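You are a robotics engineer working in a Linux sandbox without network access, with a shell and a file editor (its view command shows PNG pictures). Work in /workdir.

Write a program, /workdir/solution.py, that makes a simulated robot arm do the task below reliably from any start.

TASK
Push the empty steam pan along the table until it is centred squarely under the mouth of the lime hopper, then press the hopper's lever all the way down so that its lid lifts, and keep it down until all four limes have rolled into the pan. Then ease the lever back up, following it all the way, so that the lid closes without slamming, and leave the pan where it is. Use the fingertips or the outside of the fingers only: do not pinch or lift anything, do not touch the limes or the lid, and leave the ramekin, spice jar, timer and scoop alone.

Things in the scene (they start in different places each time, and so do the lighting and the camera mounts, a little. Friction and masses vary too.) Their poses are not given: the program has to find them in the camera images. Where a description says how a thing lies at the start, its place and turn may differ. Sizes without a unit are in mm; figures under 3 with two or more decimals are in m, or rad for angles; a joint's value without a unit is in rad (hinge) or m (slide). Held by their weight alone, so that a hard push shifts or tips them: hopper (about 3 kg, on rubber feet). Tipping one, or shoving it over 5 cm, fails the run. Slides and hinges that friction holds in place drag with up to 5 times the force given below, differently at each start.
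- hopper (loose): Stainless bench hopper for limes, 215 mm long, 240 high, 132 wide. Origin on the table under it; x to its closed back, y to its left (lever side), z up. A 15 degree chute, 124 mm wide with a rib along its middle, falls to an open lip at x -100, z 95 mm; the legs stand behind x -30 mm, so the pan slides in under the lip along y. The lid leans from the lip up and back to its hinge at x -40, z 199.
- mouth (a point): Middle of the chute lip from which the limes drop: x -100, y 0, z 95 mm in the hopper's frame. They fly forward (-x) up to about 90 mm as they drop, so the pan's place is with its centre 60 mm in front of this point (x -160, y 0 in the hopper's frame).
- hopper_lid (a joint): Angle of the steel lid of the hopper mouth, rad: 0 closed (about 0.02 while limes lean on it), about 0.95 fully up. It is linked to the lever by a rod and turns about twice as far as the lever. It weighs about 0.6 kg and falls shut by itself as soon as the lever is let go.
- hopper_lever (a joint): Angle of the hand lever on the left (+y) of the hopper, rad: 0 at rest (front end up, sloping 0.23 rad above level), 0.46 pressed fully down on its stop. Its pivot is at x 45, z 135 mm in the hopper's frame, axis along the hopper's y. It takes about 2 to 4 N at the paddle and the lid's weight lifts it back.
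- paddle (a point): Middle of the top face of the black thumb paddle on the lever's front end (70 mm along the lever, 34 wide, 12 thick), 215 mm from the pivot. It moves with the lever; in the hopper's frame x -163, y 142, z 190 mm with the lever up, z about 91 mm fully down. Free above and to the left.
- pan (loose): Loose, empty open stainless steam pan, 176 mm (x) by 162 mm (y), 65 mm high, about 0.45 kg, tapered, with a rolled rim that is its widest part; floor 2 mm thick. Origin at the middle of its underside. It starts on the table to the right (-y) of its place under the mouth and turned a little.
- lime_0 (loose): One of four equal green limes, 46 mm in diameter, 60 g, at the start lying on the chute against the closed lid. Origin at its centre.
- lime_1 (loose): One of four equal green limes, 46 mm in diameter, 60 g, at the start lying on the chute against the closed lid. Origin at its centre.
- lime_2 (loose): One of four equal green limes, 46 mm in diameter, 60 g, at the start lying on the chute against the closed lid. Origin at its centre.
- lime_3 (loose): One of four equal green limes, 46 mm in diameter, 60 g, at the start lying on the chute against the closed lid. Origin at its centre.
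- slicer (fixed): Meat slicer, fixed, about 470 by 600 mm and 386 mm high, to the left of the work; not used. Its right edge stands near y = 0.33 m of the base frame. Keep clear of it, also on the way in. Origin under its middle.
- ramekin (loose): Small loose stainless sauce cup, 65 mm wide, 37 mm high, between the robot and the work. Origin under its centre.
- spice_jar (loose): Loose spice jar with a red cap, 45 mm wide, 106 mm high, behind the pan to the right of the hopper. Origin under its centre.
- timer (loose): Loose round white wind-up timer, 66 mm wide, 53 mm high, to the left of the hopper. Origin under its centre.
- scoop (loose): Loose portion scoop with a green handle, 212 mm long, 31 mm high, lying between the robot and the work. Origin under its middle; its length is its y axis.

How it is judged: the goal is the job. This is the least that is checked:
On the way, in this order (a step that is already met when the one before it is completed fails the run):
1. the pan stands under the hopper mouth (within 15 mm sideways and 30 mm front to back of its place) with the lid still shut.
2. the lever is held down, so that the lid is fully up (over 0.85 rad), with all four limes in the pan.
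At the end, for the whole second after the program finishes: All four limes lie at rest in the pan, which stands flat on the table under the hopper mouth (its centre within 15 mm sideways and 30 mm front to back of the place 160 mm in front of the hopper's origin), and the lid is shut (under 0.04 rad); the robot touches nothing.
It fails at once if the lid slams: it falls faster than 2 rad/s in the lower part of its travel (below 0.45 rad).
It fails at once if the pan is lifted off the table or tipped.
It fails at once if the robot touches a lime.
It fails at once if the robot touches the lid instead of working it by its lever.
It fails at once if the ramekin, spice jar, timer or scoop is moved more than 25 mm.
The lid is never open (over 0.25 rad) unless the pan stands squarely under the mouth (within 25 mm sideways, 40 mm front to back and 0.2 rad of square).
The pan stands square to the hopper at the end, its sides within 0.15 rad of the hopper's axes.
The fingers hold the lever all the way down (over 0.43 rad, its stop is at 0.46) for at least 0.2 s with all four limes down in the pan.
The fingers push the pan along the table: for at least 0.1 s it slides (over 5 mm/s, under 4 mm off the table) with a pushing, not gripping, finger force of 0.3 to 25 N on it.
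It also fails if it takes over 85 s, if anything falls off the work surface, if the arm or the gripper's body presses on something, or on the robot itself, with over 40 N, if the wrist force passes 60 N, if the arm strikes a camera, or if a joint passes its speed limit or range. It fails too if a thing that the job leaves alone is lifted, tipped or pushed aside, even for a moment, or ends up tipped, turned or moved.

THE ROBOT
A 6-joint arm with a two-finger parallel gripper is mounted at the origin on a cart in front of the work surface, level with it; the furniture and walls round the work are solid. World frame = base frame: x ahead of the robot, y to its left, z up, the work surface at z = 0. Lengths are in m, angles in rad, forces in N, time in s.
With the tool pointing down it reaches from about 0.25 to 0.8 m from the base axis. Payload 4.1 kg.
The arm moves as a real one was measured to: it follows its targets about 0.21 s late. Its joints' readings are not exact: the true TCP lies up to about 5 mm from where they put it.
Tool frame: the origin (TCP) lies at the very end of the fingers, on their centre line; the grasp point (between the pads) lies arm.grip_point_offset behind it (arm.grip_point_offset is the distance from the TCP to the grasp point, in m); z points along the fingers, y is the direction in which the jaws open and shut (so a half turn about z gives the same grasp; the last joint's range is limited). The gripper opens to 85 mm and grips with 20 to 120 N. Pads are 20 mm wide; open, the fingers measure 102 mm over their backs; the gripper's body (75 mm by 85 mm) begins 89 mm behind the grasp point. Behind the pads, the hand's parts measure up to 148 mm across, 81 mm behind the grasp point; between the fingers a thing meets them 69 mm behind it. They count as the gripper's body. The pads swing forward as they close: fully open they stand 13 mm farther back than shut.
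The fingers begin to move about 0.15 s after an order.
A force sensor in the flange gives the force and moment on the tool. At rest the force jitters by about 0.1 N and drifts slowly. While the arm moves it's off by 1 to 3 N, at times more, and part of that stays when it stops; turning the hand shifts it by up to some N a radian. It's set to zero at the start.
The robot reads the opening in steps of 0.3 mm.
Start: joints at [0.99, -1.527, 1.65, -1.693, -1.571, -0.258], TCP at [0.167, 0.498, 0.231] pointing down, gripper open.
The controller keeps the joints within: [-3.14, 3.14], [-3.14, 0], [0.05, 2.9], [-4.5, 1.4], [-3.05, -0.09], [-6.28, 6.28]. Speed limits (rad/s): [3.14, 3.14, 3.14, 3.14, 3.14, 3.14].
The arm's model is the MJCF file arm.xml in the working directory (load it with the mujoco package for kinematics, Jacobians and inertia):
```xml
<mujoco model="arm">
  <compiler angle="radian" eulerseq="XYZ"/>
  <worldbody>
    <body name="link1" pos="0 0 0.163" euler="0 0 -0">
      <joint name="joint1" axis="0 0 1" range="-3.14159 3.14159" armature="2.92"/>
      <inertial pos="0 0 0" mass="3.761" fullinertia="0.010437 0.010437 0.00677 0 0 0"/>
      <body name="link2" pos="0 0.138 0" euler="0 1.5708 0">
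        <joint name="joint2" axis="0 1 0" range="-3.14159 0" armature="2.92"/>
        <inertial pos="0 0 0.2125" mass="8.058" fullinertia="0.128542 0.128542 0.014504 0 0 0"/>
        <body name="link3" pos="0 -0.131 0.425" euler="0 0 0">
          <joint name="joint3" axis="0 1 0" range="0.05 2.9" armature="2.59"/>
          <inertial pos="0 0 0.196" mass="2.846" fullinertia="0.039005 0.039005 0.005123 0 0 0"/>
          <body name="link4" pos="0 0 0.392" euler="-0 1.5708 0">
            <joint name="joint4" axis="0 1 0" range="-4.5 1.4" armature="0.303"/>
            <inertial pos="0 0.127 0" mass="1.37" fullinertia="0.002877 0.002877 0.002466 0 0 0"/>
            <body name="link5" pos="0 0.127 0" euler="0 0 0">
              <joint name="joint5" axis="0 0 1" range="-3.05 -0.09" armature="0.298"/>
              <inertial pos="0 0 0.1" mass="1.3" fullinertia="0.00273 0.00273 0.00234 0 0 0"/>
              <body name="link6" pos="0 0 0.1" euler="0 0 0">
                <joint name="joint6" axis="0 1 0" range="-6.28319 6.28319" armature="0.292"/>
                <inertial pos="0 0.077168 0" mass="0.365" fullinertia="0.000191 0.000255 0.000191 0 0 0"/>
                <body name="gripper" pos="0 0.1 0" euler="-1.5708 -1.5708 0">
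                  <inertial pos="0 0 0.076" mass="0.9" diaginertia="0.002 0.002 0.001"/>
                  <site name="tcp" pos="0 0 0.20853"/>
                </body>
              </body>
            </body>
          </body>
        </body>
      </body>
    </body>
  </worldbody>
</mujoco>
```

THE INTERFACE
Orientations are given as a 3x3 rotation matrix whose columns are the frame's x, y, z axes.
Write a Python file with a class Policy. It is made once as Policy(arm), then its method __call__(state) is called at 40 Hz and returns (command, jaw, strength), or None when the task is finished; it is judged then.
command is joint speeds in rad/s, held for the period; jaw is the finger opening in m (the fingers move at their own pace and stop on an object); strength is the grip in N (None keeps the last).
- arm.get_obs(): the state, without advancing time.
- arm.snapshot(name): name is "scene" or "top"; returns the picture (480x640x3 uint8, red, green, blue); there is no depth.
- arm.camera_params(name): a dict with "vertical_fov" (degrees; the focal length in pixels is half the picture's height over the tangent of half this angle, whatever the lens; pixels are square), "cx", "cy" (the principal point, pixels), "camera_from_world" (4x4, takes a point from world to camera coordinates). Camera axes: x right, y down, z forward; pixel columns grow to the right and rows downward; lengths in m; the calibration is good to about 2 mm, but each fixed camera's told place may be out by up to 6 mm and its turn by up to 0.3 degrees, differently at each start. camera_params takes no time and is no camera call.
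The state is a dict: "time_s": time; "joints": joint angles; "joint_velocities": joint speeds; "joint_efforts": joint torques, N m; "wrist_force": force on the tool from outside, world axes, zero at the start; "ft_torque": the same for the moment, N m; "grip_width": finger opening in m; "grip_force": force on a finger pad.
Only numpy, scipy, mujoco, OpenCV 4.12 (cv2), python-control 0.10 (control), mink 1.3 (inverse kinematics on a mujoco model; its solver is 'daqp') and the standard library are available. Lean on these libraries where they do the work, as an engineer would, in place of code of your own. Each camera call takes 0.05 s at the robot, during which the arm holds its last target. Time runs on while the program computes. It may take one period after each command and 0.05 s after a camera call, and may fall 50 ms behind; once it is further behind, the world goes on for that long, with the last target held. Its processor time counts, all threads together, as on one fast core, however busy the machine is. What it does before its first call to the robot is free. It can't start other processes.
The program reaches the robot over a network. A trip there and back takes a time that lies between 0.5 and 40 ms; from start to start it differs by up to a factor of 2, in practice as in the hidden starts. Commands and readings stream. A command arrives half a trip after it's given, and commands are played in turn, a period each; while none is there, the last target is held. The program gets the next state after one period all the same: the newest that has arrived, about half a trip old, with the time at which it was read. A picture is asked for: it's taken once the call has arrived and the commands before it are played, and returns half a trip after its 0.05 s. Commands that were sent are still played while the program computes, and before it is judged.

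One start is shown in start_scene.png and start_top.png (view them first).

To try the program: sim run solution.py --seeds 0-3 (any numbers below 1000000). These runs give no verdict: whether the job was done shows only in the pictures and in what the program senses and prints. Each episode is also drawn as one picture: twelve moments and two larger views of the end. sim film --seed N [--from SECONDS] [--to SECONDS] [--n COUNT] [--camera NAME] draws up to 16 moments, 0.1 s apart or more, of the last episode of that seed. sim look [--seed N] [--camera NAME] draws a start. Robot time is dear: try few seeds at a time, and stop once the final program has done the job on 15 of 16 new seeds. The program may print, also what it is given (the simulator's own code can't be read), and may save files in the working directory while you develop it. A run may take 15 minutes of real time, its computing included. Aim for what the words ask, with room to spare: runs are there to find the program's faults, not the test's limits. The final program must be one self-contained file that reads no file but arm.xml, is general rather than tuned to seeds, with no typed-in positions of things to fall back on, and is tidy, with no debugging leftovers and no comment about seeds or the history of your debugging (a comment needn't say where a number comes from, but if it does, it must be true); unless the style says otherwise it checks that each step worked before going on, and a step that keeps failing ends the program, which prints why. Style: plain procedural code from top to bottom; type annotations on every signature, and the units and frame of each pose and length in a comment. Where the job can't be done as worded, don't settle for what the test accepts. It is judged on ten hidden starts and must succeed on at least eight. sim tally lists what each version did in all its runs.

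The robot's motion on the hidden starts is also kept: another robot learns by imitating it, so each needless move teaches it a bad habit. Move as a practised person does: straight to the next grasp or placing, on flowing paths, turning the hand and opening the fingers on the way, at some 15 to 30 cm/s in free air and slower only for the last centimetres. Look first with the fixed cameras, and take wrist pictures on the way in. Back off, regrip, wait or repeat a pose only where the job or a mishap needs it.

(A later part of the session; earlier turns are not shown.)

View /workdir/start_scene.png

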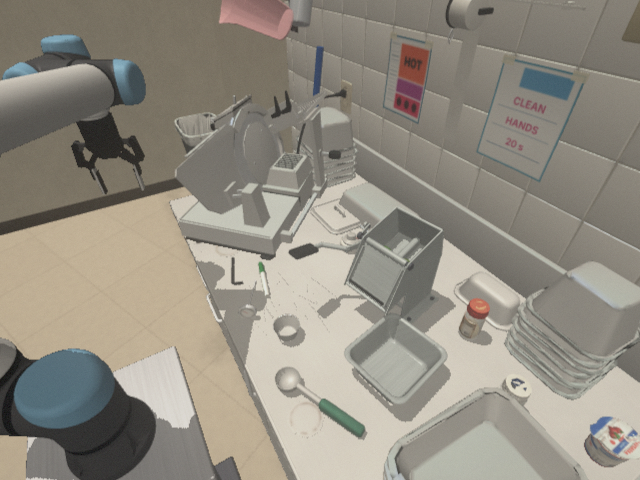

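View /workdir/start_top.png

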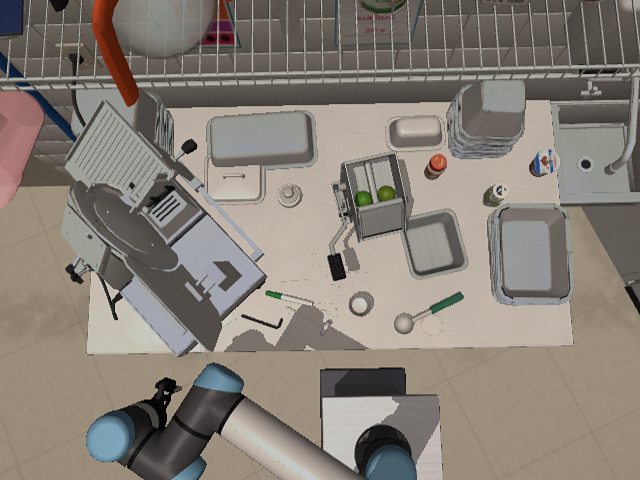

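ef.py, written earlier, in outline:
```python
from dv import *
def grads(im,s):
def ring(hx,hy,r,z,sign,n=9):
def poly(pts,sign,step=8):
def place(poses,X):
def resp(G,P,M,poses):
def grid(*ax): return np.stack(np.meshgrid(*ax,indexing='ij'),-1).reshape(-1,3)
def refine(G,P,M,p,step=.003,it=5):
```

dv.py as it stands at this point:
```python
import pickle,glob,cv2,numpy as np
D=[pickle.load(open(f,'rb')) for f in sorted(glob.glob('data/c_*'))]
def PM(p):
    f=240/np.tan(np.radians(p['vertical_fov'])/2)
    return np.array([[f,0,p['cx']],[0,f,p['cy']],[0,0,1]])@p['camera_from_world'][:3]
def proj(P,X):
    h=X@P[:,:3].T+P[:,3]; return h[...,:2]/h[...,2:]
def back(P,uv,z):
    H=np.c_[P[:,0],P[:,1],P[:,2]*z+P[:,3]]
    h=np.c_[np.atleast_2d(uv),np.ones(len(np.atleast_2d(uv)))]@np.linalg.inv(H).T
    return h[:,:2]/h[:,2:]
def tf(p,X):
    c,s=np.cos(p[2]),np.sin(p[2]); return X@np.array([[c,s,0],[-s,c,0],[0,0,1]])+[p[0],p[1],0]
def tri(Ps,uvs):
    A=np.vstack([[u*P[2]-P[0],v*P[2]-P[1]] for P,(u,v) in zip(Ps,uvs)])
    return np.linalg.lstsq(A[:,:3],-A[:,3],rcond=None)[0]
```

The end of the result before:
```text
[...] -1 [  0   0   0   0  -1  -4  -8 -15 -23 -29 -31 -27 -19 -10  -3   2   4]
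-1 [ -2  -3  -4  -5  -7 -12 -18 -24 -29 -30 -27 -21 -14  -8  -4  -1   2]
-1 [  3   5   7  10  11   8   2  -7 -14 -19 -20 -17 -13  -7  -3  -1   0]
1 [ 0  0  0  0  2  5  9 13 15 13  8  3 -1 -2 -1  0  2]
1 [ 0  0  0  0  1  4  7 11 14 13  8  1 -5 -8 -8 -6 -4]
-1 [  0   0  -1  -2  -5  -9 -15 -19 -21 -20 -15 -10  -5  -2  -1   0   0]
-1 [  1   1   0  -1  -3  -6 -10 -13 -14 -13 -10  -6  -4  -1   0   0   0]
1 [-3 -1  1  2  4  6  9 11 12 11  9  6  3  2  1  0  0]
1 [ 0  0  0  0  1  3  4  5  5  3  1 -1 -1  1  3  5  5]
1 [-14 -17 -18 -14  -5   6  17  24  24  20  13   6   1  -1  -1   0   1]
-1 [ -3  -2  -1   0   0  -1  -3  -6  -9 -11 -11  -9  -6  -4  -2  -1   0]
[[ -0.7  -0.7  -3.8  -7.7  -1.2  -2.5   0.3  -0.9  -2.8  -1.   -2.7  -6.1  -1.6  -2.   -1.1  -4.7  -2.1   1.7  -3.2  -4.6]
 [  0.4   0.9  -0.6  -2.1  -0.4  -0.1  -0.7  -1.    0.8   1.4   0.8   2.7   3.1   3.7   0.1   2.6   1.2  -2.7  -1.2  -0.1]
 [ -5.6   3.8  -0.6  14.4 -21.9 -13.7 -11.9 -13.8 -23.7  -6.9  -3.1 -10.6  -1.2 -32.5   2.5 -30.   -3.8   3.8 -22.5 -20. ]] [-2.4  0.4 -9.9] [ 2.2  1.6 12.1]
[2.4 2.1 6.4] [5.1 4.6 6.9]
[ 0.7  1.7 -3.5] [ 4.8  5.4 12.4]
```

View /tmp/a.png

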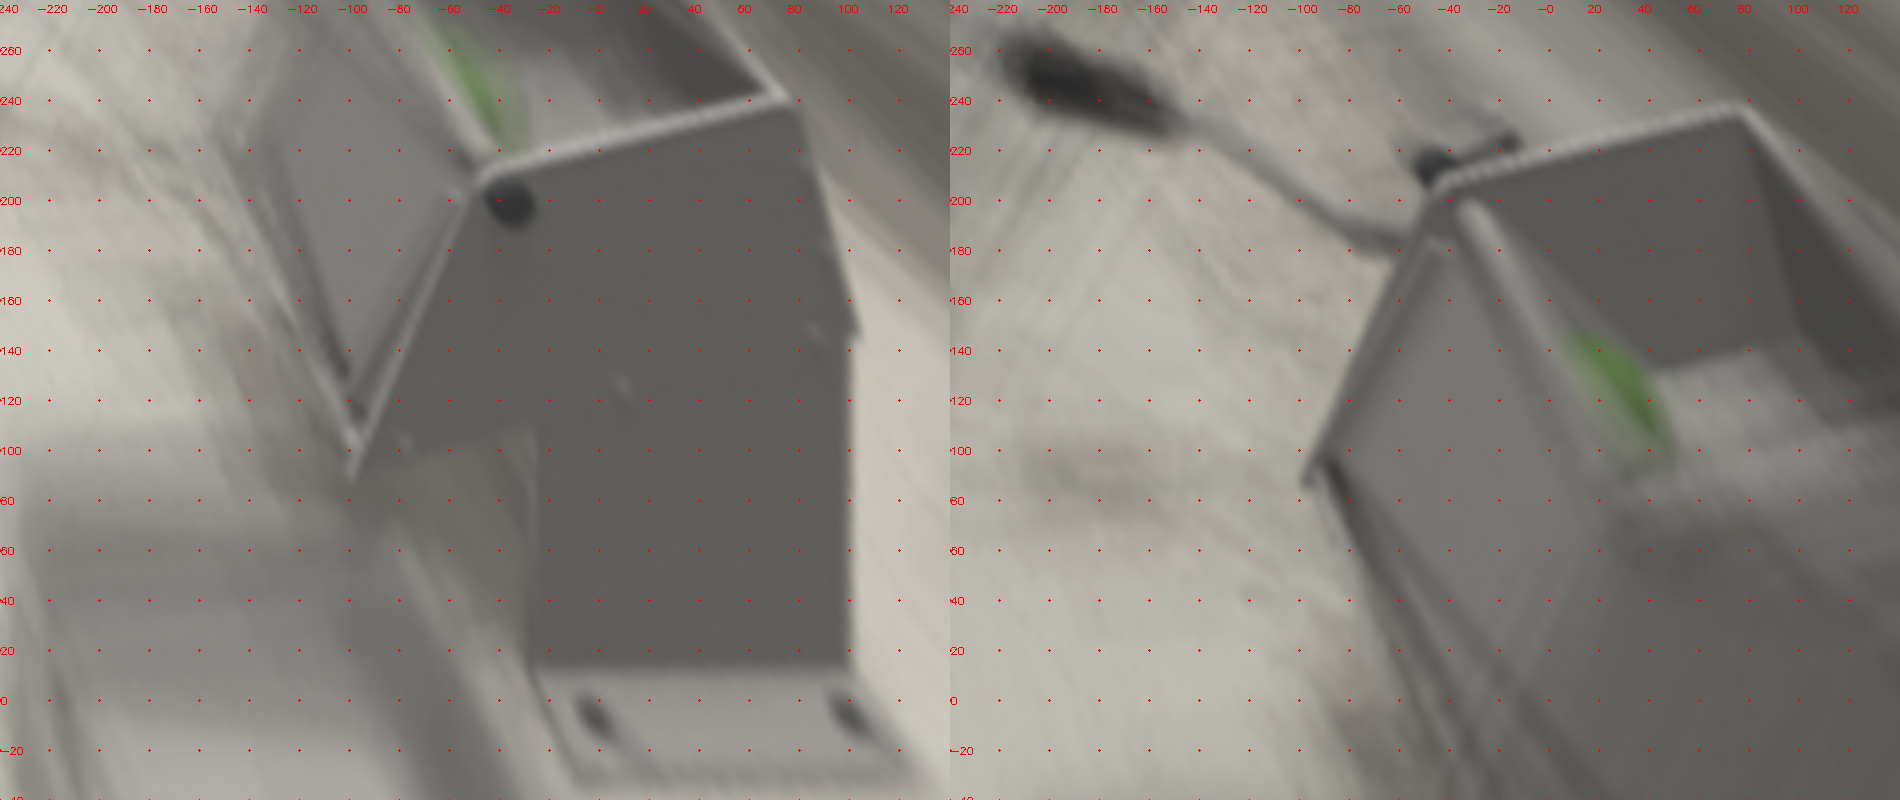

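```bash
cd /workdir; cat > c5.py <<'E'
from ef import *
import mujoco
np.set_printoptions(precision=3,suppress=True,linewidth=160)
m=mujoco.MjModel.from_xml_path('arm.xml');dd=mujoco.MjData(m);dd.qpos[:]=D[0]['st']['joints'];mujoco.mj_forward(m,dd);print(dd.site_xpos,dd.site_xmat.reshape(3,3))
d=D[8];Ps=[PM(d['top_p']),PM(d['scene_p'])]
for a,b in [((532,903),(410,435)),((525,900),(413,450)),((548,820),(413,450)),((440,917),(415,555)),((657,712),(652,600))]:
    uv=[np.array(a)/2.5-.3,np.array(b)/2.5-.3];X=tri(Ps,uv);print(X,[proj(P,X)-u for P,u in zip(Ps,uv)])
hp=np.load('/tmp/hp.npy');t=[]
for k,d in enumerate(D):
    U,V=np.meshgrid(np.arange(.2,-.3,-.0015),np.arange(0,-.42,-.0015));X=np.stack([V,U,0*U+.037],-1)
    uv=proj(PM(d['top_p']),tf(hp[k],X)).astype(np.float32);im=cv2.remap(d['top'],uv,None,2)[:,:,::-1].copy()
    cv2.rectangle(im,(int((.2-.072)/.0015),int((.16-.079)/.0015)),(int((.2+.072)/.0015),int((.16+.079)/.0015)),(0,0,255));t.append(im)
cv2.imwrite('/tmp/a.png',np.vstack([np.hstack(t[i:i+5]) for i in range(0,20,5)]))
E
python c5.py
```

View /tmp/a.png

```text
[[0.167 0.498 0.231]] [[ 0.317  0.948 -0.   ]
 [ 0.948 -0.317 -0.   ]
 [-0.    -0.    -1.   ]]
[0.29  0.384 0.321] [array([ 0.117, -0.884]), array([-1.562,  0.346])]
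[0.291 0.395 0.299] [array([ 0.071, -0.545]), array([-0.957,  0.214])]
[0.335 0.375 0.312] [array([-0.983, 10.623]), array([18.031, -5.577])]
[0.273 0.523 0.095] [array([ 0.113, -0.963]), array([-1.601,  0.352])]
[0.478 0.3   0.091] [array([ 0.463, -1.545]), array([-3.001,  0.638])]
```

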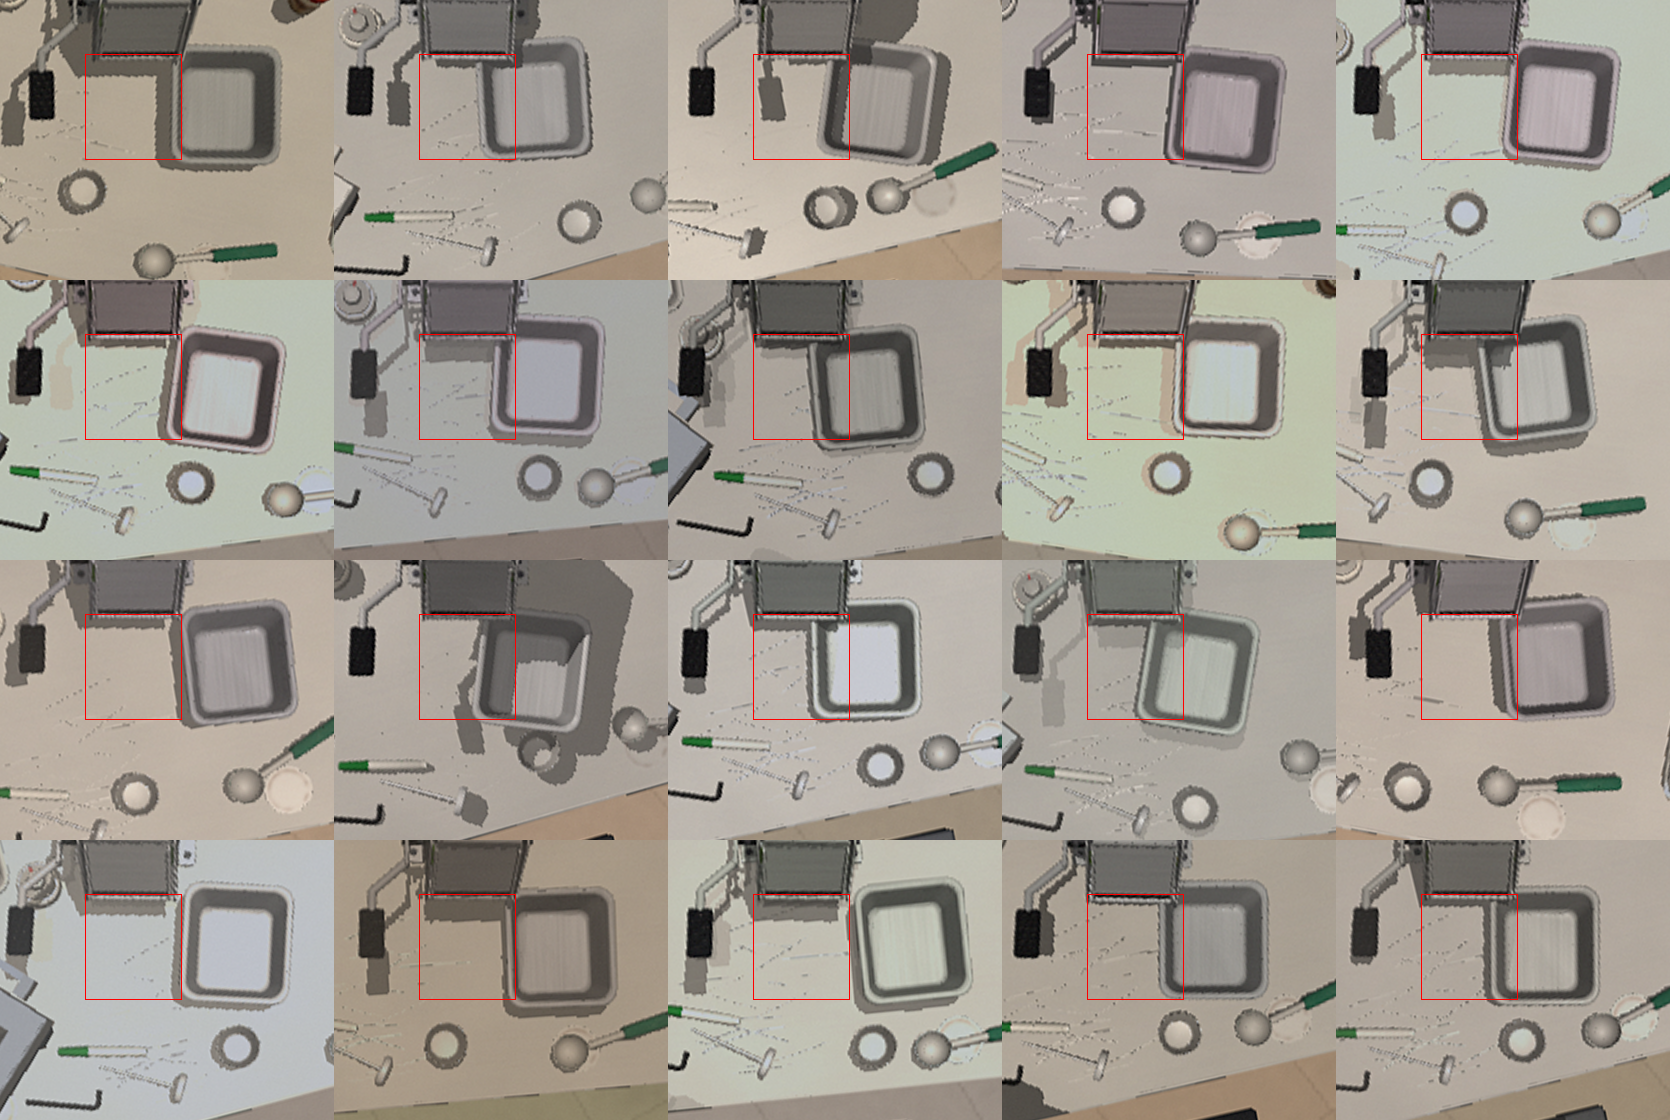

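```bash
cd /workdir; cat > solution.py <<'E'
"""Push the steam pan under the lime hopper, press the lever until the limes are out, ease it up.

Lengths are in m, angles in rad, forces in N and times in s, unless a comment says otherwise.
Frames: "base" is the robot's; "hopper" and "pan" are the things' own, with z up from the table.
A *table pose* is (x, y, yaw) of a thing in the base frame.
A *hand pose* is (x, y, z, yaw) of the TCP, fingers pointing down, jaws opening along yaw.
"""
from collections.abc import Generator, Iterator, Sequence
from dataclasses import dataclass
from itertools import combinations
from typing import Any

import cv2
import mink
import mujoco
import numpy as np
from scipy.interpolate import BSpline

Array = np.ndarray
Command = tuple[Array, float, float]  # joint speeds (rad/s), jaw opening (m), grip (N)
Steps = Generator[Command, None, None]

# ---------------------------------------------------------------------------- the job's numbers

PERIOD = 0.025  # s
GRIP = 20.0  # N, the least there is; nothing is gripped
JAW_PUSH = 0.085  # m: two fingers far apart keep the pan square to the hand
JAW_PRESS = 0.003  # m: the two fingertips together, not quite touching

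PAN_PLACE = np.array([-0.160, 0.0, 0.0])  # m, hopper frame
PAN_HALF = np.array([0.088, 0.081])  # m, pan frame: half the rim's length and width
PLACE_TOLERANCE = np.array([0.020, 0.005, 0.08])  # m, m, rad, hopper frame: aimed for
PLACE_LIMIT = np.array([0.025, 0.011, 0.12])  # m, m, rad, hopper frame: still under the mouth
PUSH_POINT = np.array([0.0, -0.091, 0.030])  # m, pan frame: TCP with the fingers on the rim
LOOK_AHEAD = 0.025  # m of the push still to be ordered when the pan is looked at on the move

PIVOT = np.array([0.045, 0.142, 0.135])  # m, hopper frame: lever's axis, level with the paddle in y
PADDLE_REST = np.array([-0.163, 0.142, 0.190])  # m, hopper frame
LEVER_SLOPE = 0.23  # rad above level at rest
LEVER_STOP = 0.46  # rad
TIP_HALF = 0.008  # m, half the thickness of the shut fingertips along the lever
STOP_FORCE = 2.5  # N over the lever's own resistance
MAX_FORCE = 25.0  # N at the wrist: more than this is a collision

LIME_RADIUS = 0.023  # m
REAR_LIMES = np.array([0.003, 0.0, 0.140])  # m, hopper frame: between the two limes seen from above
SLICER_EDGE = 0.33  # m, base frame y

FREE_SPEED = 0.28  # m/s
PUSH_SPEED = 0.07  # m/s
LEVER_SPEED = 0.07  # m/s at the paddle: the lid turns at about 0.7 rad/s
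CREEP_SPEED = 0.015  # m/s
ACCELERATION = 0.5  # m/s^2


class StepFailed(Exception):
    """A step did not work; the message says why."""


# ---------------------------------------------------------------------------- geometry

def to_base(pose: Array, points: Array) -> Array:
    """Points (..., 3) of a thing's frame in the base frame, given its table pose(s) (..., 3)."""
    cos, sin = np.cos(pose[..., 2]), np.sin(pose[..., 2])
    x, y, z = points[..., 0], points[..., 1], points[..., 2]
    return np.stack(np.broadcast_arrays(pose[..., 0] + cos * x - sin * y,
                                        pose[..., 1] + sin * x + cos * y, z), axis=-1)


def compose(pose: Array, local: Array) -> Array:
    """Table pose(s) of (x, y, yaw) given in the frame of the thing at `pose`."""
    return to_base(pose, local) + [0.0, 0.0, pose[2]]


def relative(pose: Array, other: Array) -> Array:
    """The table pose `other` as (x, y, yaw) in the frame of the thing at `pose`."""
    return to_base(np.array([0.0, 0.0, -pose[2]]), other - pose)


def hand_at(pose: Array, point: Sequence[float] | Array) -> Array:
    """Hand pose (base frame) at a point of a thing's frame, the jaws along the thing's x."""
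    return np.append(to_base(pose, np.asarray(point)), pose[2])


def grid(*axes: Array) -> Array:
    """All combinations of the axes' values, one to a row."""
    return np.stack(np.meshgrid(*axes, indexing="ij"), axis=-1).reshape(-1, len(axes))


# ---------------------------------------------------------------------------- edge models
# A model has a row per edge sample: its place (m) and direction in the thing's frame, and the
# edge's shade: +1 if it is brighter to the left of that direction, -1 if darker, 0 if either.

def edge(corners: Sequence[Sequence[float]] | Array, shade: int) -> Array:
    """Model of a chain of straight edges through `corners` (mm, the thing's frame)."""
    rows = []
    for start, end in zip(np.array(corners[:-1]), np.array(corners[1:])):
        length = np.linalg.norm(end - start)
        count = max(1, round(length / 7))
        for share in (np.arange(count) + 0.5) / count:
            rows.append([*(start + share * (end - start)) / 1000, *(end - start) / length, shade])
    return np.array(rows)


def rim(half_x: float, half_y: float, radius: float, z: float, shade: int) -> Array:
    """Model of a level rounded rectangle (mm, pan frame), run anticlockwise."""
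    corners = [(sign_x * (half_x - radius) + radius * np.cos(angle),
                sign_y * (half_y - radius) + radius * np.sin(angle), z)
               for quarter, (sign_x, sign_y) in enumerate([(1, 1), (-1, 1), (-1, -1), (1, -1)])
               for angle in np.linspace(quarter, quarter + 1, 4) * np.pi / 2]
    return edge(corners + corners[:1], shade)


# Corners in mm, hopper frame, with the lever at rest and the lid shut.
PADDLE_EDGES = {
    "top": edge([(-197, 159, 198), (-197, 125, 198), (-129, 125, 182), (-129, 159, 182),
                 (-197, 159, 198)], -1),
    "scene": edge([(-129, 159, 182), (-197, 159, 198), (-199, 125, 189), (-131, 125, 173),
                   (-129, 159, 182)], -1),
}
HOPPER_EDGES = {
    "top": np.vstack([
        PADDLE_EDGES["top"],
        edge([(-35, -61, 210), (72, -61, 239), (72, 62, 239), (-35, 62, 210)], -1),  # top rim
        edge([(-31, -55, 199), (-31, 55, 199)], 1),  # hinge bar, back
        edge([(-42, -55, 199), (-42, 55, 199)], -1),  # hinge bar, front
        edge([(-94, -55, 97), (-94, 55, 97)], 1),  # foot of the lid
        edge([(-98, -64, 97), (-48, -64, 200)], 0),  # right cheek
        edge([(-98, 64, 97), (-48, 64, 200)], 0),  # left cheek
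    ]),
    "scene": np.vstack([
        PADDLE_EDGES["scene"],
        edge([(72, -58, 239), (72, 62, 239), (-35, 62, 210)], -1),  # top rim, back and left
        edge([(-20, -66, 9), (100, -66, 9), (100, -66, 145), (103, -66, 150), (78, -66, 238),
              (-44, -66, 207), (-98, -66, 97)], -1),  # right wall
        edge([(-98, 66, 97), (-48, 66, 200)], 1),  # left cheek
        edge([(-93, -55, 97), (-93, 55, 97)], 1),  # foot of the lid
    ]),
}
PAN_EDGES = np.vstack([rim(78.5, 71.5, 18, 64, -1), rim(87, 80, 26, 63, 0)])
LEAST_MATCH = 0.25  # mean edge match (0 to 1) below which a thing counts as not found


# ---------------------------------------------------------------------------- seeing

@dataclass
class View:
    """One picture and what is needed to measure in it."""
    name: str
    picture: Array  # RGB
    projection: Array  # 3x4, base frame (m) to pixels
    slopes: Array  # per pixel, the gradient of the log brightness along columns and rows


def look(arm: Any, name: str) -> View:
    """Take a picture with one of the fixed cameras."""
    picture = arm.snapshot(name)
    camera = arm.camera_params(name)
    focal = picture.shape[0] / 2 / np.tan(np.radians(camera["vertical_fov"]) / 2)  # pixels
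    lens = np.array([[focal, 0, camera["cx"]], [0, focal, camera["cy"]], [0, 0, 1]])
    grey = cv2.cvtColor(picture, cv2.COLOR_RGB2GRAY).astype(np.float32)
    grey = cv2.GaussianBlur(np.log(grey + 20), (0, 0), 0.8)
    slopes = cv2.merge([cv2.Sobel(grey, -1, 1, 0, scale=1 / 8),
                        cv2.Sobel(grey, -1, 0, 1, scale=1 / 8)])
    return View(name, picture, lens @ np.asarray(camera["camera_from_world"])[:3], slopes)


def to_pixels(view: View, points: Array) -> Array:
    """Pixels (..., 2) of points (..., 3) of the base frame."""
    rays = points @ view.projection[:, :3].T + view.projection[:, 3]
    return rays[..., :2] / rays[..., 2:]


def from_pixel(view: View, pixel: Array, z: float) -> Array:
    """Base frame (x, y) of the point at height z that is seen at a pixel."""
    plane = view.projection @ np.array([[1, 0, 0], [0, 1, 0], [0, 0, z], [0, 0, 1]])
    point = np.linalg.solve(plane, [*pixel, 1.0])
    return point[:2] / point[2]


def match(view: View, model: Array, poses: Array) -> Array:
    """How well (0 to 1) the picture shows the model's edges, for each table pose of (n, 3)."""
    pixels = to_pixels(view, to_base(poses[:, None], model[:, :3]))
    along = to_pixels(view, to_base(poses[:, None], model[:, :3] + 0.001 * model[:, 3:6])) - pixels
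    du, dv = np.moveaxis(along, -1, 0) / np.hypot(along[..., 0], along[..., 1])
    gu, gv = cv2.split(cv2.remap(view.slopes, pixels.astype(np.float32), None, cv2.INTER_LINEAR))
    across = gu * dv - gv * du
    across = np.where(model[:, 6] == 0, np.abs(across), across * model[:, 6])
    contrast = np.maximum(across - np.abs(gu * du + gv * dv), 0)
    return (contrast / (contrast + 0.06)).mean(axis=1)


def fit(view: View, model: Array, guesses: Array, what: str) -> Array:
    """Table pose of a thing: the best of the guessed table poses (n, 3), refined on its edges."""
    pose = guesses[match(view, model[::3], guesses).argmax()]
    neighbours = grid(*[np.array([-1.0, 0.0, 1.0])] * 3) * [1, 1, 10]  # 1 mm goes with 0.01 rad
    for stride in (0.003, 0.002, 0.002, 0.001, 0.001, 0.0005, 0.00025):  # m
        scores = match(view, model, pose + stride * neighbours)
        pose = pose + stride * neighbours[scores.argmax()]
    if scores.max() < LEAST_MATCH:
        raise StepFailed(f"the {view.name} camera does not show the {what} "
                         f"(edge match {scores.max():.2f})")
    return pose


def around(pose: Array, reach: float, turn: float) -> Array:
    """Table poses within `reach` (m) and `turn` (rad) of a table pose."""
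    shifts = np.linspace(-reach, reach, 2 * round(reach / 0.004) + 1)
    return pose + grid(shifts, shifts, np.linspace(-turn, turn, 2 * round(turn / 0.03) + 1))


def lime_mask(view: View) -> Array:
    """1 where the picture is lime green, else 0."""
    return cv2.inRange(cv2.cvtColor(view.picture, cv2.COLOR_RGB2HSV),
                       (28, 80, 20), (62, 255, 255)) // 255


def find_hopper(top: View) -> Array:
    """Table pose of the hopper: two limes lie side by side in it, and its edges do the rest."""
    mask = cv2.morphologyEx(lime_mask(top), cv2.MORPH_OPEN, np.ones((5, 5), np.uint8))
    _, _, stats, centres = cv2.connectedComponentsWithStats(mask)
    limes = [from_pixel(top, centre, REAR_LIMES[2])
             for centre, area in zip(centres[1:], stats[1:, cv2.CC_STAT_AREA]) if 60 < area < 400]
    guesses = []
    for one, other in combinations(limes, 2):
        right, left = sorted((one, other), key=lambda lime: lime[1])
        if 0.045 < np.linalg.norm(left - right) < 0.085:
            yaw = np.arctan2(right[0] - left[0], left[1] - right[1])
            origin = compose(np.append((left + right) / 2, yaw), REAR_LIMES * [-1, -1, 0])
            guesses.append(around(origin, 0.012, 0.21))
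    if not guesses:
        raise StepFailed("the top camera shows no hopper with limes in it")
    return fit(top, HOPPER_EDGES["top"], np.vstack(guesses), "hopper")


def find_pan(top: View, hopper: Array) -> Array:
    """Table pose of the pan, looked for to the right of its place under the hopper."""
    offsets = grid(np.arange(-0.04, 0.041, 0.005), np.arange(-0.22, -0.04, 0.005),
                   np.arange(-0.3, 0.31, 0.075))  # m, m, rad, hopper frame
    return fit(top, PAN_EDGES, compose(hopper, PAN_PLACE + offsets), "pan")


def track_pan(view: View, hopper: Array, expected: Array) -> Array:
    """Table pose of the pan near an expected one, from the edges that are clear of the hopper."""
    x, y, _ = to_base(relative(hopper, expected), PAN_EDGES[:, :3]).T  # m, hopper frame
    clear = (x < -0.11) | (np.abs(y) > 0.08)
    return fit(view, PAN_EDGES[clear], around(expected, 0.02, 0.06), "pan")


def count_limes(scene: View, pan: Array) -> int:
    """How many limes the scene camera shows on the floor of the pan at a table pose."""
    return 4


# ---------------------------------------------------------------------------- moving

@dataclass
class Rig:
    """The robot, its newest state, and what it was last told."""
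    arm: Any
    ordered: mink.Configuration  # the joint targets
    sensed: mink.Configuration  # scratch space for the joint readings
    task: mink.FrameTask
    state: dict[str, Any]
    pose: Array  # ordered hand pose, base frame
    speed: float = 0.0  # ordered speed along the path, m/s
    jaw: float = JAW_PUSH  # ordered opening, m


def sensed_pose(rig: Rig) -> Array:
    """Hand pose (base frame) from the newest joint readings."""
    rig.sensed.update(np.asarray(rig.state["joints"]))
    tcp = rig.sensed.get_transform_frame_to_world("tcp", "site").as_matrix()
    return np.append(tcp[:3, 3], np.arctan2(tcp[1, 1], tcp[0, 1]))


def order(rig: Rig, pose: Array) -> Command:
    """The command that takes the arm's target to a nearby hand pose (base frame) in one period."""
    cos, sin = np.cos(pose[3]), np.sin(pose[3])
    down = mink.SO3.from_matrix(np.array([[-sin, cos, 0], [cos, sin, 0], [0, 0, -1]]))
    rig.task.set_target(mink.SE3.from_rotation_and_translation(down, pose[:3]))
    speeds = mink.solve_ik(rig.ordered, [rig.task], PERIOD, "daqp", damping=1e-8)
    rig.ordered.integrate_inplace(speeds, PERIOD)
    rig.pose = pose
    return speeds, rig.jaw, GRIP


def curve(*controls: Array) -> Array:
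    """A smooth path of hand poses (base frame) from the first control pose to the last."""
    degree = min(3, len(controls) - 1)
    knots = np.pad(np.linspace(0, 1, len(controls) - degree + 1), degree, mode="edge")
    return BSpline(knots, np.array(controls), degree)(np.linspace(0, 1, 200))


def follow(rig: Rig, path: Array, speed: float, end_speed: float = 0.0) -> Steps:
    """Move along a path of hand poses (base frame), slowing for bends and for the end (m/s)."""
    moves = np.diff(path[:, :3], axis=0)
    lengths = np.maximum(np.linalg.norm(moves, axis=1), 1e-9)
    marks = np.append(0.0, np.cumsum(lengths))  # m along the path
    bends = np.linalg.norm(np.diff(moves / lengths[:, None], axis=0), axis=1) / lengths[1:]  # 1/m
    limits = np.r_[speed, np.minimum(speed, np.sqrt(ACCELERATION / (bends + 1e-6))), end_speed]
    braking = np.minimum.accumulate((limits ** 2 + 2 * ACCELERATION * marks)[::-1])[::-1]
    limits = np.sqrt(np.maximum(braking - 2 * ACCELERATION * marks, 0))
    done = 0.0  # m
    while done < marks[-1] - rig.speed * PERIOD / 2:
        allowed = np.interp(done + rig.speed * PERIOD, marks, limits)
        rig.speed = min(rig.speed + ACCELERATION * PERIOD, max(allowed, ACCELERATION * PERIOD))
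        done += rig.speed * PERIOD
        yield order(rig, np.array([np.interp(done, marks, column) for column in path.T]))
    if end_speed == 0.0:
        rig.speed = 0.0


def hold(rig: Rig, seconds: float) -> Steps:
    """Keep the ordered pose."""
    rig.speed = 0.0
    for _ in range(round(seconds / PERIOD)):
        yield order(rig, rig.pose)


def lever_pose(hopper: Array, angle: float) -> Array:
    """Hand pose (base frame) with the fingertips on the paddle at a lever angle."""
    x, _, z = PADDLE_REST - PIVOT
    cos, sin = np.cos(angle), np.sin(angle)
    lift = TIP_HALF * abs(np.tan(LEVER_SLOPE - angle))  # m: the tips' edge meets a sloping paddle
    return hand_at(hopper, PIVOT + [cos * x - sin * z, 0.0, sin * x + cos * z + lift])


def lever_arc(hopper: Array, start: float, end: float) -> Array:
    """Path of hand poses (base frame) that goes with the paddle between two lever angles."""
    return np.array([lever_pose(hopper, angle) for angle in np.linspace(start, end, 12)])


# ---------------------------------------------------------------------------- the steps

def reach_pan(rig: Rig, pan: Array) -> Steps:
    """Pass the slicer, swing over the pan (a table pose) and come down beside its right rim."""
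    past_slicer = np.array([rig.pose[0], SLICER_EDGE - 0.15, *rig.pose[2:]])  # base frame
    _, y, z = PUSH_POINT
    path = curve(rig.pose, (rig.pose + past_slicer) / 2, past_slicer,
                 hand_at(pan, (-0.11, 0.0, 0.17)), hand_at(pan, (0.0, y - 0.03, 0.13)),
                 hand_at(pan, (0.0, y - 0.035, z + 0.03)), hand_at(pan, (0.0, y - 0.03, z)),
                 hand_at(pan, (0.0, y - 0.008, z)))
    yield from follow(rig, path, FREE_SPEED, PUSH_SPEED)


def push_pan(rig: Rig, pan: Array, hopper: Array, hopper_from_top: Array) -> Steps:
    """Push the pan to its place. All three are table poses; the last is the top camera's own.

    The end of the push is aimed with the top camera alone: it sees the pan and the hopper with the
    same error, so the way that is left is free of it.
    """
    place = compose(hopper, PAN_PLACE)
    seen_place = compose(hopper_from_top, PAN_PLACE)
    nearly = place + (pan - place) * LOOK_AHEAD / np.linalg.norm((pan - place)[:2])
    path = curve(rig.pose, hand_at(pan, PUSH_POINT), hand_at(nearly, PUSH_POINT))
    yield from follow(rig, path, PUSH_SPEED, PUSH_SPEED / 2)

    for pushes in range(4):
        top = look(rig.arm, "top")
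        rig.state = rig.arm.get_obs()
        hand = sensed_pose(rig)
        felt = compose(hand[[0, 1, 3]], PUSH_POINT * [-1, -1, 0])  # the pan, going by the fingers
        seen = track_pan(top, hopper_from_top, felt + seen_place - place)
        error = relative(seen_place, seen)  # m, m, rad, hopper frame
        print(f"pan is {error[0] * 1000:+.0f}, {error[1] * 1000:+.0f} mm and {error[2]:+.2f} rad "
              "from its place")
        if pushes > 0 and (np.all(np.abs(error) < PLACE_TOLERANCE) or error[1] > -0.002):
            break
        if pushes < 3:
            # The fingers can steer the pan only a little to either side of straight ahead.
            ahead = max(-error[1], 0.0)
            aside = np.clip(-error[0], -0.25 * ahead, 0.25 * ahead)
            goal = compose(np.append(felt[:2], place[2]), np.array([aside, ahead, 0.0]))
            yield from follow(rig, curve(rig.pose, hand_at(goal, PUSH_POINT)), PUSH_SPEED)
            yield from hold(rig, 0.25)
    if np.any(np.abs(error) > PLACE_LIMIT):
        raise StepFailed("the pan does not come to its place under the mouth")


def reach_paddle(rig: Rig, hopper: Array) -> Steps:
    """Leave the pan, shut the fingers, and arc in front of the hopper down onto the paddle."""
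    x, y, z = PAN_PLACE + PUSH_POINT  # m, hopper frame
    shift = rig.pose - hand_at(hopper, (x, y, z))  # base frame: how the push's end was corrected
    above = lever_pose(hopper, -0.05)
    path = curve(rig.pose, hand_at(hopper, (x, y - 0.02, z)) + shift,
                 hand_at(hopper, (x - 0.01, y - 0.025, 0.09)) + shift,
                 hand_at(hopper, (x - 0.04, y + 0.02, 0.19)),
                 hand_at(hopper, (x - 0.03, 0.07, 0.25)), above + [0.0, 0.0, 0.04, 0.0], above)
    for command in follow(rig, path, FREE_SPEED, LEVER_SPEED):
        if rig.pose[2] > 0.06:
            rig.jaw = JAW_PRESS
        yield command


def press_lever(rig: Rig, hopper: Array) -> Steps:
    """Take the paddle down along its arc and feel for the stop."""
    near_stop = LEVER_STOP - 0.04
    yield from follow(rig, lever_arc(hopper, -0.05, near_stop), LEVER_SPEED, CREEP_SPEED)
    forces = []  # N, upward on the fingers
    for command in follow(rig, lever_arc(hopper, near_stop, LEVER_STOP + 0.06), CREEP_SPEED):
        forces.append(rig.state["wrist_force"][2])
        if len(forces) > 8 and np.mean(forces[-2:]) > np.median(forces[:-2]) + STOP_FORCE:
            break
        yield command
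    else:
        raise StepFailed("the lever's stop was not felt")
    # The target runs ahead of the arm: take that lead back, or it would tip the hopper.
    yield order(rig, np.array([*rig.pose[:2], sensed_pose(rig)[2], rig.pose[3]]))


def wait_for_limes(rig: Rig, hopper_from_scene: Array) -> Steps:
    """Keep the lever down until the scene camera shows four limes in the pan."""
    for _ in range(3):
        yield from hold(rig, 0.4)
        scene = look(rig.arm, "scene")
    look(rig.arm, "top")


def release_lever(rig: Rig, hopper: Array) -> Steps:
    """Rise with the paddle, slowly as the lid meets its seat, and lift clear of it."""
    path = lever_arc(hopper, LEVER_STOP, 0.04)
    path += np.linspace(1, 0, len(path))[:, None] * (rig.pose - path[0])
    yield from follow(rig, path, LEVER_SPEED, LEVER_SPEED / 2)
    yield from follow(rig, lever_arc(hopper, 0.04, -0.03), LEVER_SPEED / 2, LEVER_SPEED / 2)
    yield from follow(rig, lever_arc(hopper, -0.03, -0.2), FREE_SPEED)
    yield from hold(rig, 0.25)


def do_job(rig: Rig) -> Steps:
    """The whole job, from the first look to the last."""
    top, scene = look(rig.arm, "top"), look(rig.arm, "scene")
    hopper_from_top = find_hopper(top)
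    hopper_from_scene = fit(scene, HOPPER_EDGES["scene"], around(hopper_from_top, 0.02, 0.03),
                            "hopper")
    hopper = (hopper_from_top + hopper_from_scene) / 2  # table pose: the cameras err independently
    pan = find_pan(top, hopper_from_top) + hopper - hopper_from_top  # table pose

    rig.ordered.update(np.asarray(rig.state["joints"]))
    rig.pose = sensed_pose(rig)
    yield from reach_pan(rig, pan)
    yield from push_pan(rig, pan, hopper, hopper_from_top)
    yield from reach_paddle(rig, hopper)
    yield from press_lever(rig, hopper)
    yield from wait_for_limes(rig, hopper_from_scene)
    yield from release_lever(rig, hopper)
    look(rig.arm, "scene")
    look(rig.arm, "top")


class Policy:
    """Plays the job one command per call."""

    def __init__(self, arm: Any) -> None:
        cv2.setNumThreads(1)
        model = mujoco.MjModel.from_xml_path("arm.xml")
        task = mink.FrameTask("tcp", "site", position_cost=1.0, orientation_cost=1.0)
        self.rig = Rig(arm, mink.Configuration(model), mink.Configuration(model), task, {},
                       np.zeros(4))
        self.steps: Iterator[Command] = do_job(self.rig)

    def __call__(self, state: dict[str, Any]) -> Command | None:
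        self.rig.state = state
        try:
            return next(self.steps, None)
        except StepFailed as failure:
            print(f"stopped: {failure}")
            return None
E
cat > wrap.txt <<'E'

import pickle, time as _t
_P=Policy; _look=look; _LOG={'s':[],'v':[]}
def look(arm,name):
    v=_look(arm,name); _LOG['v'].append((len(_LOG['s']),name,v.picture,v.projection)); return v
class Policy(_P):
    def __call__(self,state):
        t=_t.process_time(); c=super().__call__(state); t=_t.process_time()-t
        r=self.rig
        _LOG['s'].append(np.r_[state['time_s'],r.pose,sensed_pose(r),state['wrist_force'],state['grip_width'],t])
        if c is None: pickle.dump(_LOG,open(f'data/r_{_t.time():.2f}.pk','wb'))
        return c
E
cat > off.py <<'E'
from dv import *
import solution as S,time
np.set_printoptions(precision=3,suppress=True,linewidth=160)
class A:
    def __init__(s,d):s.d=d
    def snapshot(s,n):return s.d[n]
    def camera_params(s,n):return s.d[n+'_p']
cv2.setNumThreads(1);R=[];PATHS=[]
for k,d in enumerate(D):
    t=time.time();a=A(d);top,sc=S.look(a,'top'),S.look(a,'scene');h=S.find_hopper(top);h2=S.fit(sc,S.HOPPER_EDGES['scene'],S.around(h,.02,.03),'');p=S.find_pan(top,h);t1=time.time()
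    p2=S.track_pan(sc,h2,p+h2-h);t2=time.time()
    m=lambda v,M,p:S.match(v,M,p[None])[0].round(2)
    R.append(S.relative(h,p)-S.relative(h2,p2))
    print(k,h,h2-h,S.relative(h,p),R[-1],m(top,S.HOPPER_EDGES['top'],h),m(sc,S.HOPPER_EDGES['scene'],h2),m(top,S.PAN_EDGES,p),round(t1-t,2),round(t2-t1,3))
    P=S.Policy(a);r=P.rig;r.state=d['st'];r.ordered.update(d['st']['joints']);r.pose=S.sensed_pose(r)
    L=[(r.pose,c[0]) for c in S.reach_pan(r,p)];X=np.array([l[0] for l in L])
    loc=lambda o:np.array([np.r_[S.relative(o,np.r_[x[:2],0])[:2],x[2]] for x in X])
    lp,lh=loc(p),loc(h)
    print('    T',len(L)/40,'qd',np.abs([l[1] for l in L]).max().round(2),'rmin',np.hypot(*X[:,:2].T).min().round(3),'slicer',np.hypot(*(X[:,:2]-[.29,.384]).T).min().round(3),'paddle',np.hypot(*(lh[:,:2]-[-.197,.135]).T).min().round(3),'z over rim',lp[lp[:,1]>-.101][:-3,2].min().round(3),'y at rim z',lp[np.argmax(lp[:,2]<.06),1].round(3))
print(np.mean(R,0),np.std(R,0))
E
python off.py
```

```text
0 [0.705 0.059 0.215] [ 0.005 -0.009  0.008] [-0.16  -0.133 -0.02 ] [ 0.001  0.001 -0.005] 0.68 0.57 0.6 0.29 0.028
    T 4.25 qd 1.33 rmin 0.273 slicer 0.122 paddle 0.201 z over rim 0.129 y at rim z -0.124
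1 [ 0.709  0.071 -0.296] [-0.003 -0.001 -0.008] [-0.153 -0.096  0.073] [-0.003  0.001 -0.007] 0.63 0.54 0.47 0.24 0.025
    T 3.675 qd 1.11 rmin 0.287 slicer 0.123 paddle 0.267 z over rim 0.133 y at rim z -0.124
2 [ 0.674 -0.02  -0.253] [-0.009  0.001  0.   ] [-0.155 -0.11  -0.133] [-0.001 -0.002 -0.002] 0.73 0.6 0.55 0.22 0.024
    T 3.85 qd 1.14 rmin 0.268 slicer 0.123 paddle 0.239 z over rim 0.13 y at rim z -0.124
3 [0.688 0.046 0.02 ] [-0.004  0.003  0.005] [-0.165 -0.134 -0.105] [ 0.    -0.004  0.01 ] 0.68 0.67 0.57 0.21 0.026
    T 4.0 qd 1.25 rmin 0.268 slicer 0.123 paddle 0.23 z over rim 0.133 y at rim z -0.124
4 [ 0.706  0.006 -0.258] [ 0.003 -0.001  0.003] [-0.154 -0.138 -0.1  ] [-0.    -0.001 -0.03 ] 0.74 0.64 0.59 0.2 0.021
    T 3.9 qd 1.11 rmin 0.273 slicer 0.123 paddle 0.27 z over rim 0.133 y at rim z -0.124
5 [ 0.689  0.086 -0.147] [ 0.001 -0.002  0.005] [-0.166 -0.138 -0.125] [-0.    -0.002 -0.008] 0.76 0.68 0.61 0.2 0.027
    T 3.725 qd 1.13 rmin 0.276 slicer 0.123 paddle 0.271 z over rim 0.13 y at rim z -0.124
6 [ 0.663  0.073 -0.091] [0.002 0.004 0.   ] [-0.146 -0.12  -0.05 ] [ 0.001 -0.001 -0.015] 0.68 0.64 0.49 0.18 0.027
    T 3.8 qd 1.21 rmin 0.273 slicer 0.123 paddle 0.239 z over rim 0.129 y at rim z -0.124
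7 [ 0.705  0.134 -0.172] [-0.006 -0.003 -0.01 ] [-0.165 -0.1    0.11 ] [-0.004 -0.001  0.01 ] 0.75 0.61 0.58 0.19 0.021
    T 3.6 qd 1.2 rmin 0.288 slicer 0.123 paddle 0.273 z over rim 0.133 y at rim z -0.124
8 [0.69  0.08  0.133] [0.004 0.002 0.005] [-0.148 -0.136 -0.03 ] [0.001 0.    0.   ] 0.69 0.58 0.5 0.21 0.026
    T 4.1 qd 1.29 rmin 0.274 slicer 0.122 paddle 0.214 z over rim 0.129 y at rim z -0.124
9 [0.694 0.057 0.122] [-0.008  0.004  0.005] [-0.152 -0.097  0.135] [0.002 0.001 0.005] 0.69 0.7 0.58 0.2 0.026
    T 4.075 qd 1.37 rmin 0.274 slicer 0.122 paddle 0.204 z over rim 0.133 y at rim z -0.124
10 [ 0.725  0.013 -0.221] [ 0.004  0.002 -0.005] [-0.158 -0.155  0.098] [ 0.     0.001 -0.002] 0.64 0.53 0.58 0.2 0.028
    T 4.05 qd 1.22 rmin 0.269 slicer 0.123 paddle 0.291 z over rim 0.133 y at rim z -0.124
11 [ 0.671  0.039 -0.28 ] [-0.001 -0.004 -0.018] [-0.166 -0.094 -0.105] [-0.004  0.002 -0.017] 0.75 0.49 0.53 0.18 0.021
    T 3.6 qd 1.09 rmin 0.278 slicer 0.123 paddle 0.248 z over rim 0.13 y at rim z -0.124
12 [ 0.666  0.083 -0.21 ] [-0.001 -0.007  0.005] [-0.151 -0.095  0.043] [-0.001  0.003 -0.01 ] 0.74 0.67 0.55 0.21 0.02
    T 3.625 qd 1.18 rmin 0.28 slicer 0.123 paddle 0.251 z over rim 0.129 y at rim z -0.124
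13 [ 0.726  0.102 -0.159] [-0.006 -0.001 -0.003] [-0.167 -0.093 -0.132] [ 0.001  0.002 -0.015] 0.66 0.59 0.52 0.19 0.02
    T 3.65 qd 1.05 rmin 0.292 slicer 0.123 paddle 0.251 z over rim 0.133 y at rim z -0.124
14 [0.703 0.033 0.173] [ 0.    -0.002  0.   ] [-0.155 -0.125  0.075] [ 0.001 -0.     0.003] 0.66 0.6 0.57 0.17 0.026
    T 4.275 qd 1.36 rmin 0.27 slicer 0.122 paddle 0.199 z over rim 0.133 y at rim z -0.124
15 [ 0.709  0.121 -0.275] [-0.    -0.008 -0.015] [-0.155 -0.154 -0.02 ] [-0.002  0.002  0.   ] 0.66 0.59 0.53 0.11 0.013
    T 3.65 qd 1.08 rmin 0.285 slicer 0.123 paddle 0.31 z over rim 0.129 y at rim z -0.124
16 [ 0.662 -0.007 -0.102] [0.007 0.    0.005] [-0.163 -0.136  0.045] [ 0.001 -0.     0.005] 0.65 0.63 0.59 0.09 0.011
    T 4.05 qd 1.34 rmin 0.254 slicer 0.123 paddle 0.235 z over rim 0.129 y at rim z -0.124
17 [ 0.659  0.057 -0.106] [ 0.005  0.004 -0.005] [-0.153 -0.165  0.1  ] [ 0.002 -0.001 -0.015] 0.72 0.69 0.59 0.17 0.029
    T 3.975 qd 1.35 rmin 0.258 slicer 0.123 paddle 0.26 z over rim 0.129 y at rim z -0.124
18 [ 0.651  0.03  -0.258] [ 0.    -0.011 -0.008] [-0.145 -0.124  0.028] [-0.001 -0.002 -0.017] 0.71 0.62 0.47 0.2 0.018
    T 3.75 qd 1.2 rmin 0.265 slicer 0.123 paddle 0.257 z over rim 0.131 y at rim z -0.124
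19 [ 0.664  0.035 -0.26 ] [-0.011 -0.009 -0.003] [-0.16  -0.111  0.013] [ 0.002 -0.001 -0.018] 0.68 0.62 0.54 0.2 0.027
    T 3.7 qd 1.17 rmin 0.27 slicer 0.123 paddle 0.26 z over rim 0.13 y at rim z -0.124
[-0.    -0.    -0.007] [0.002 0.002 0.01 ]
```

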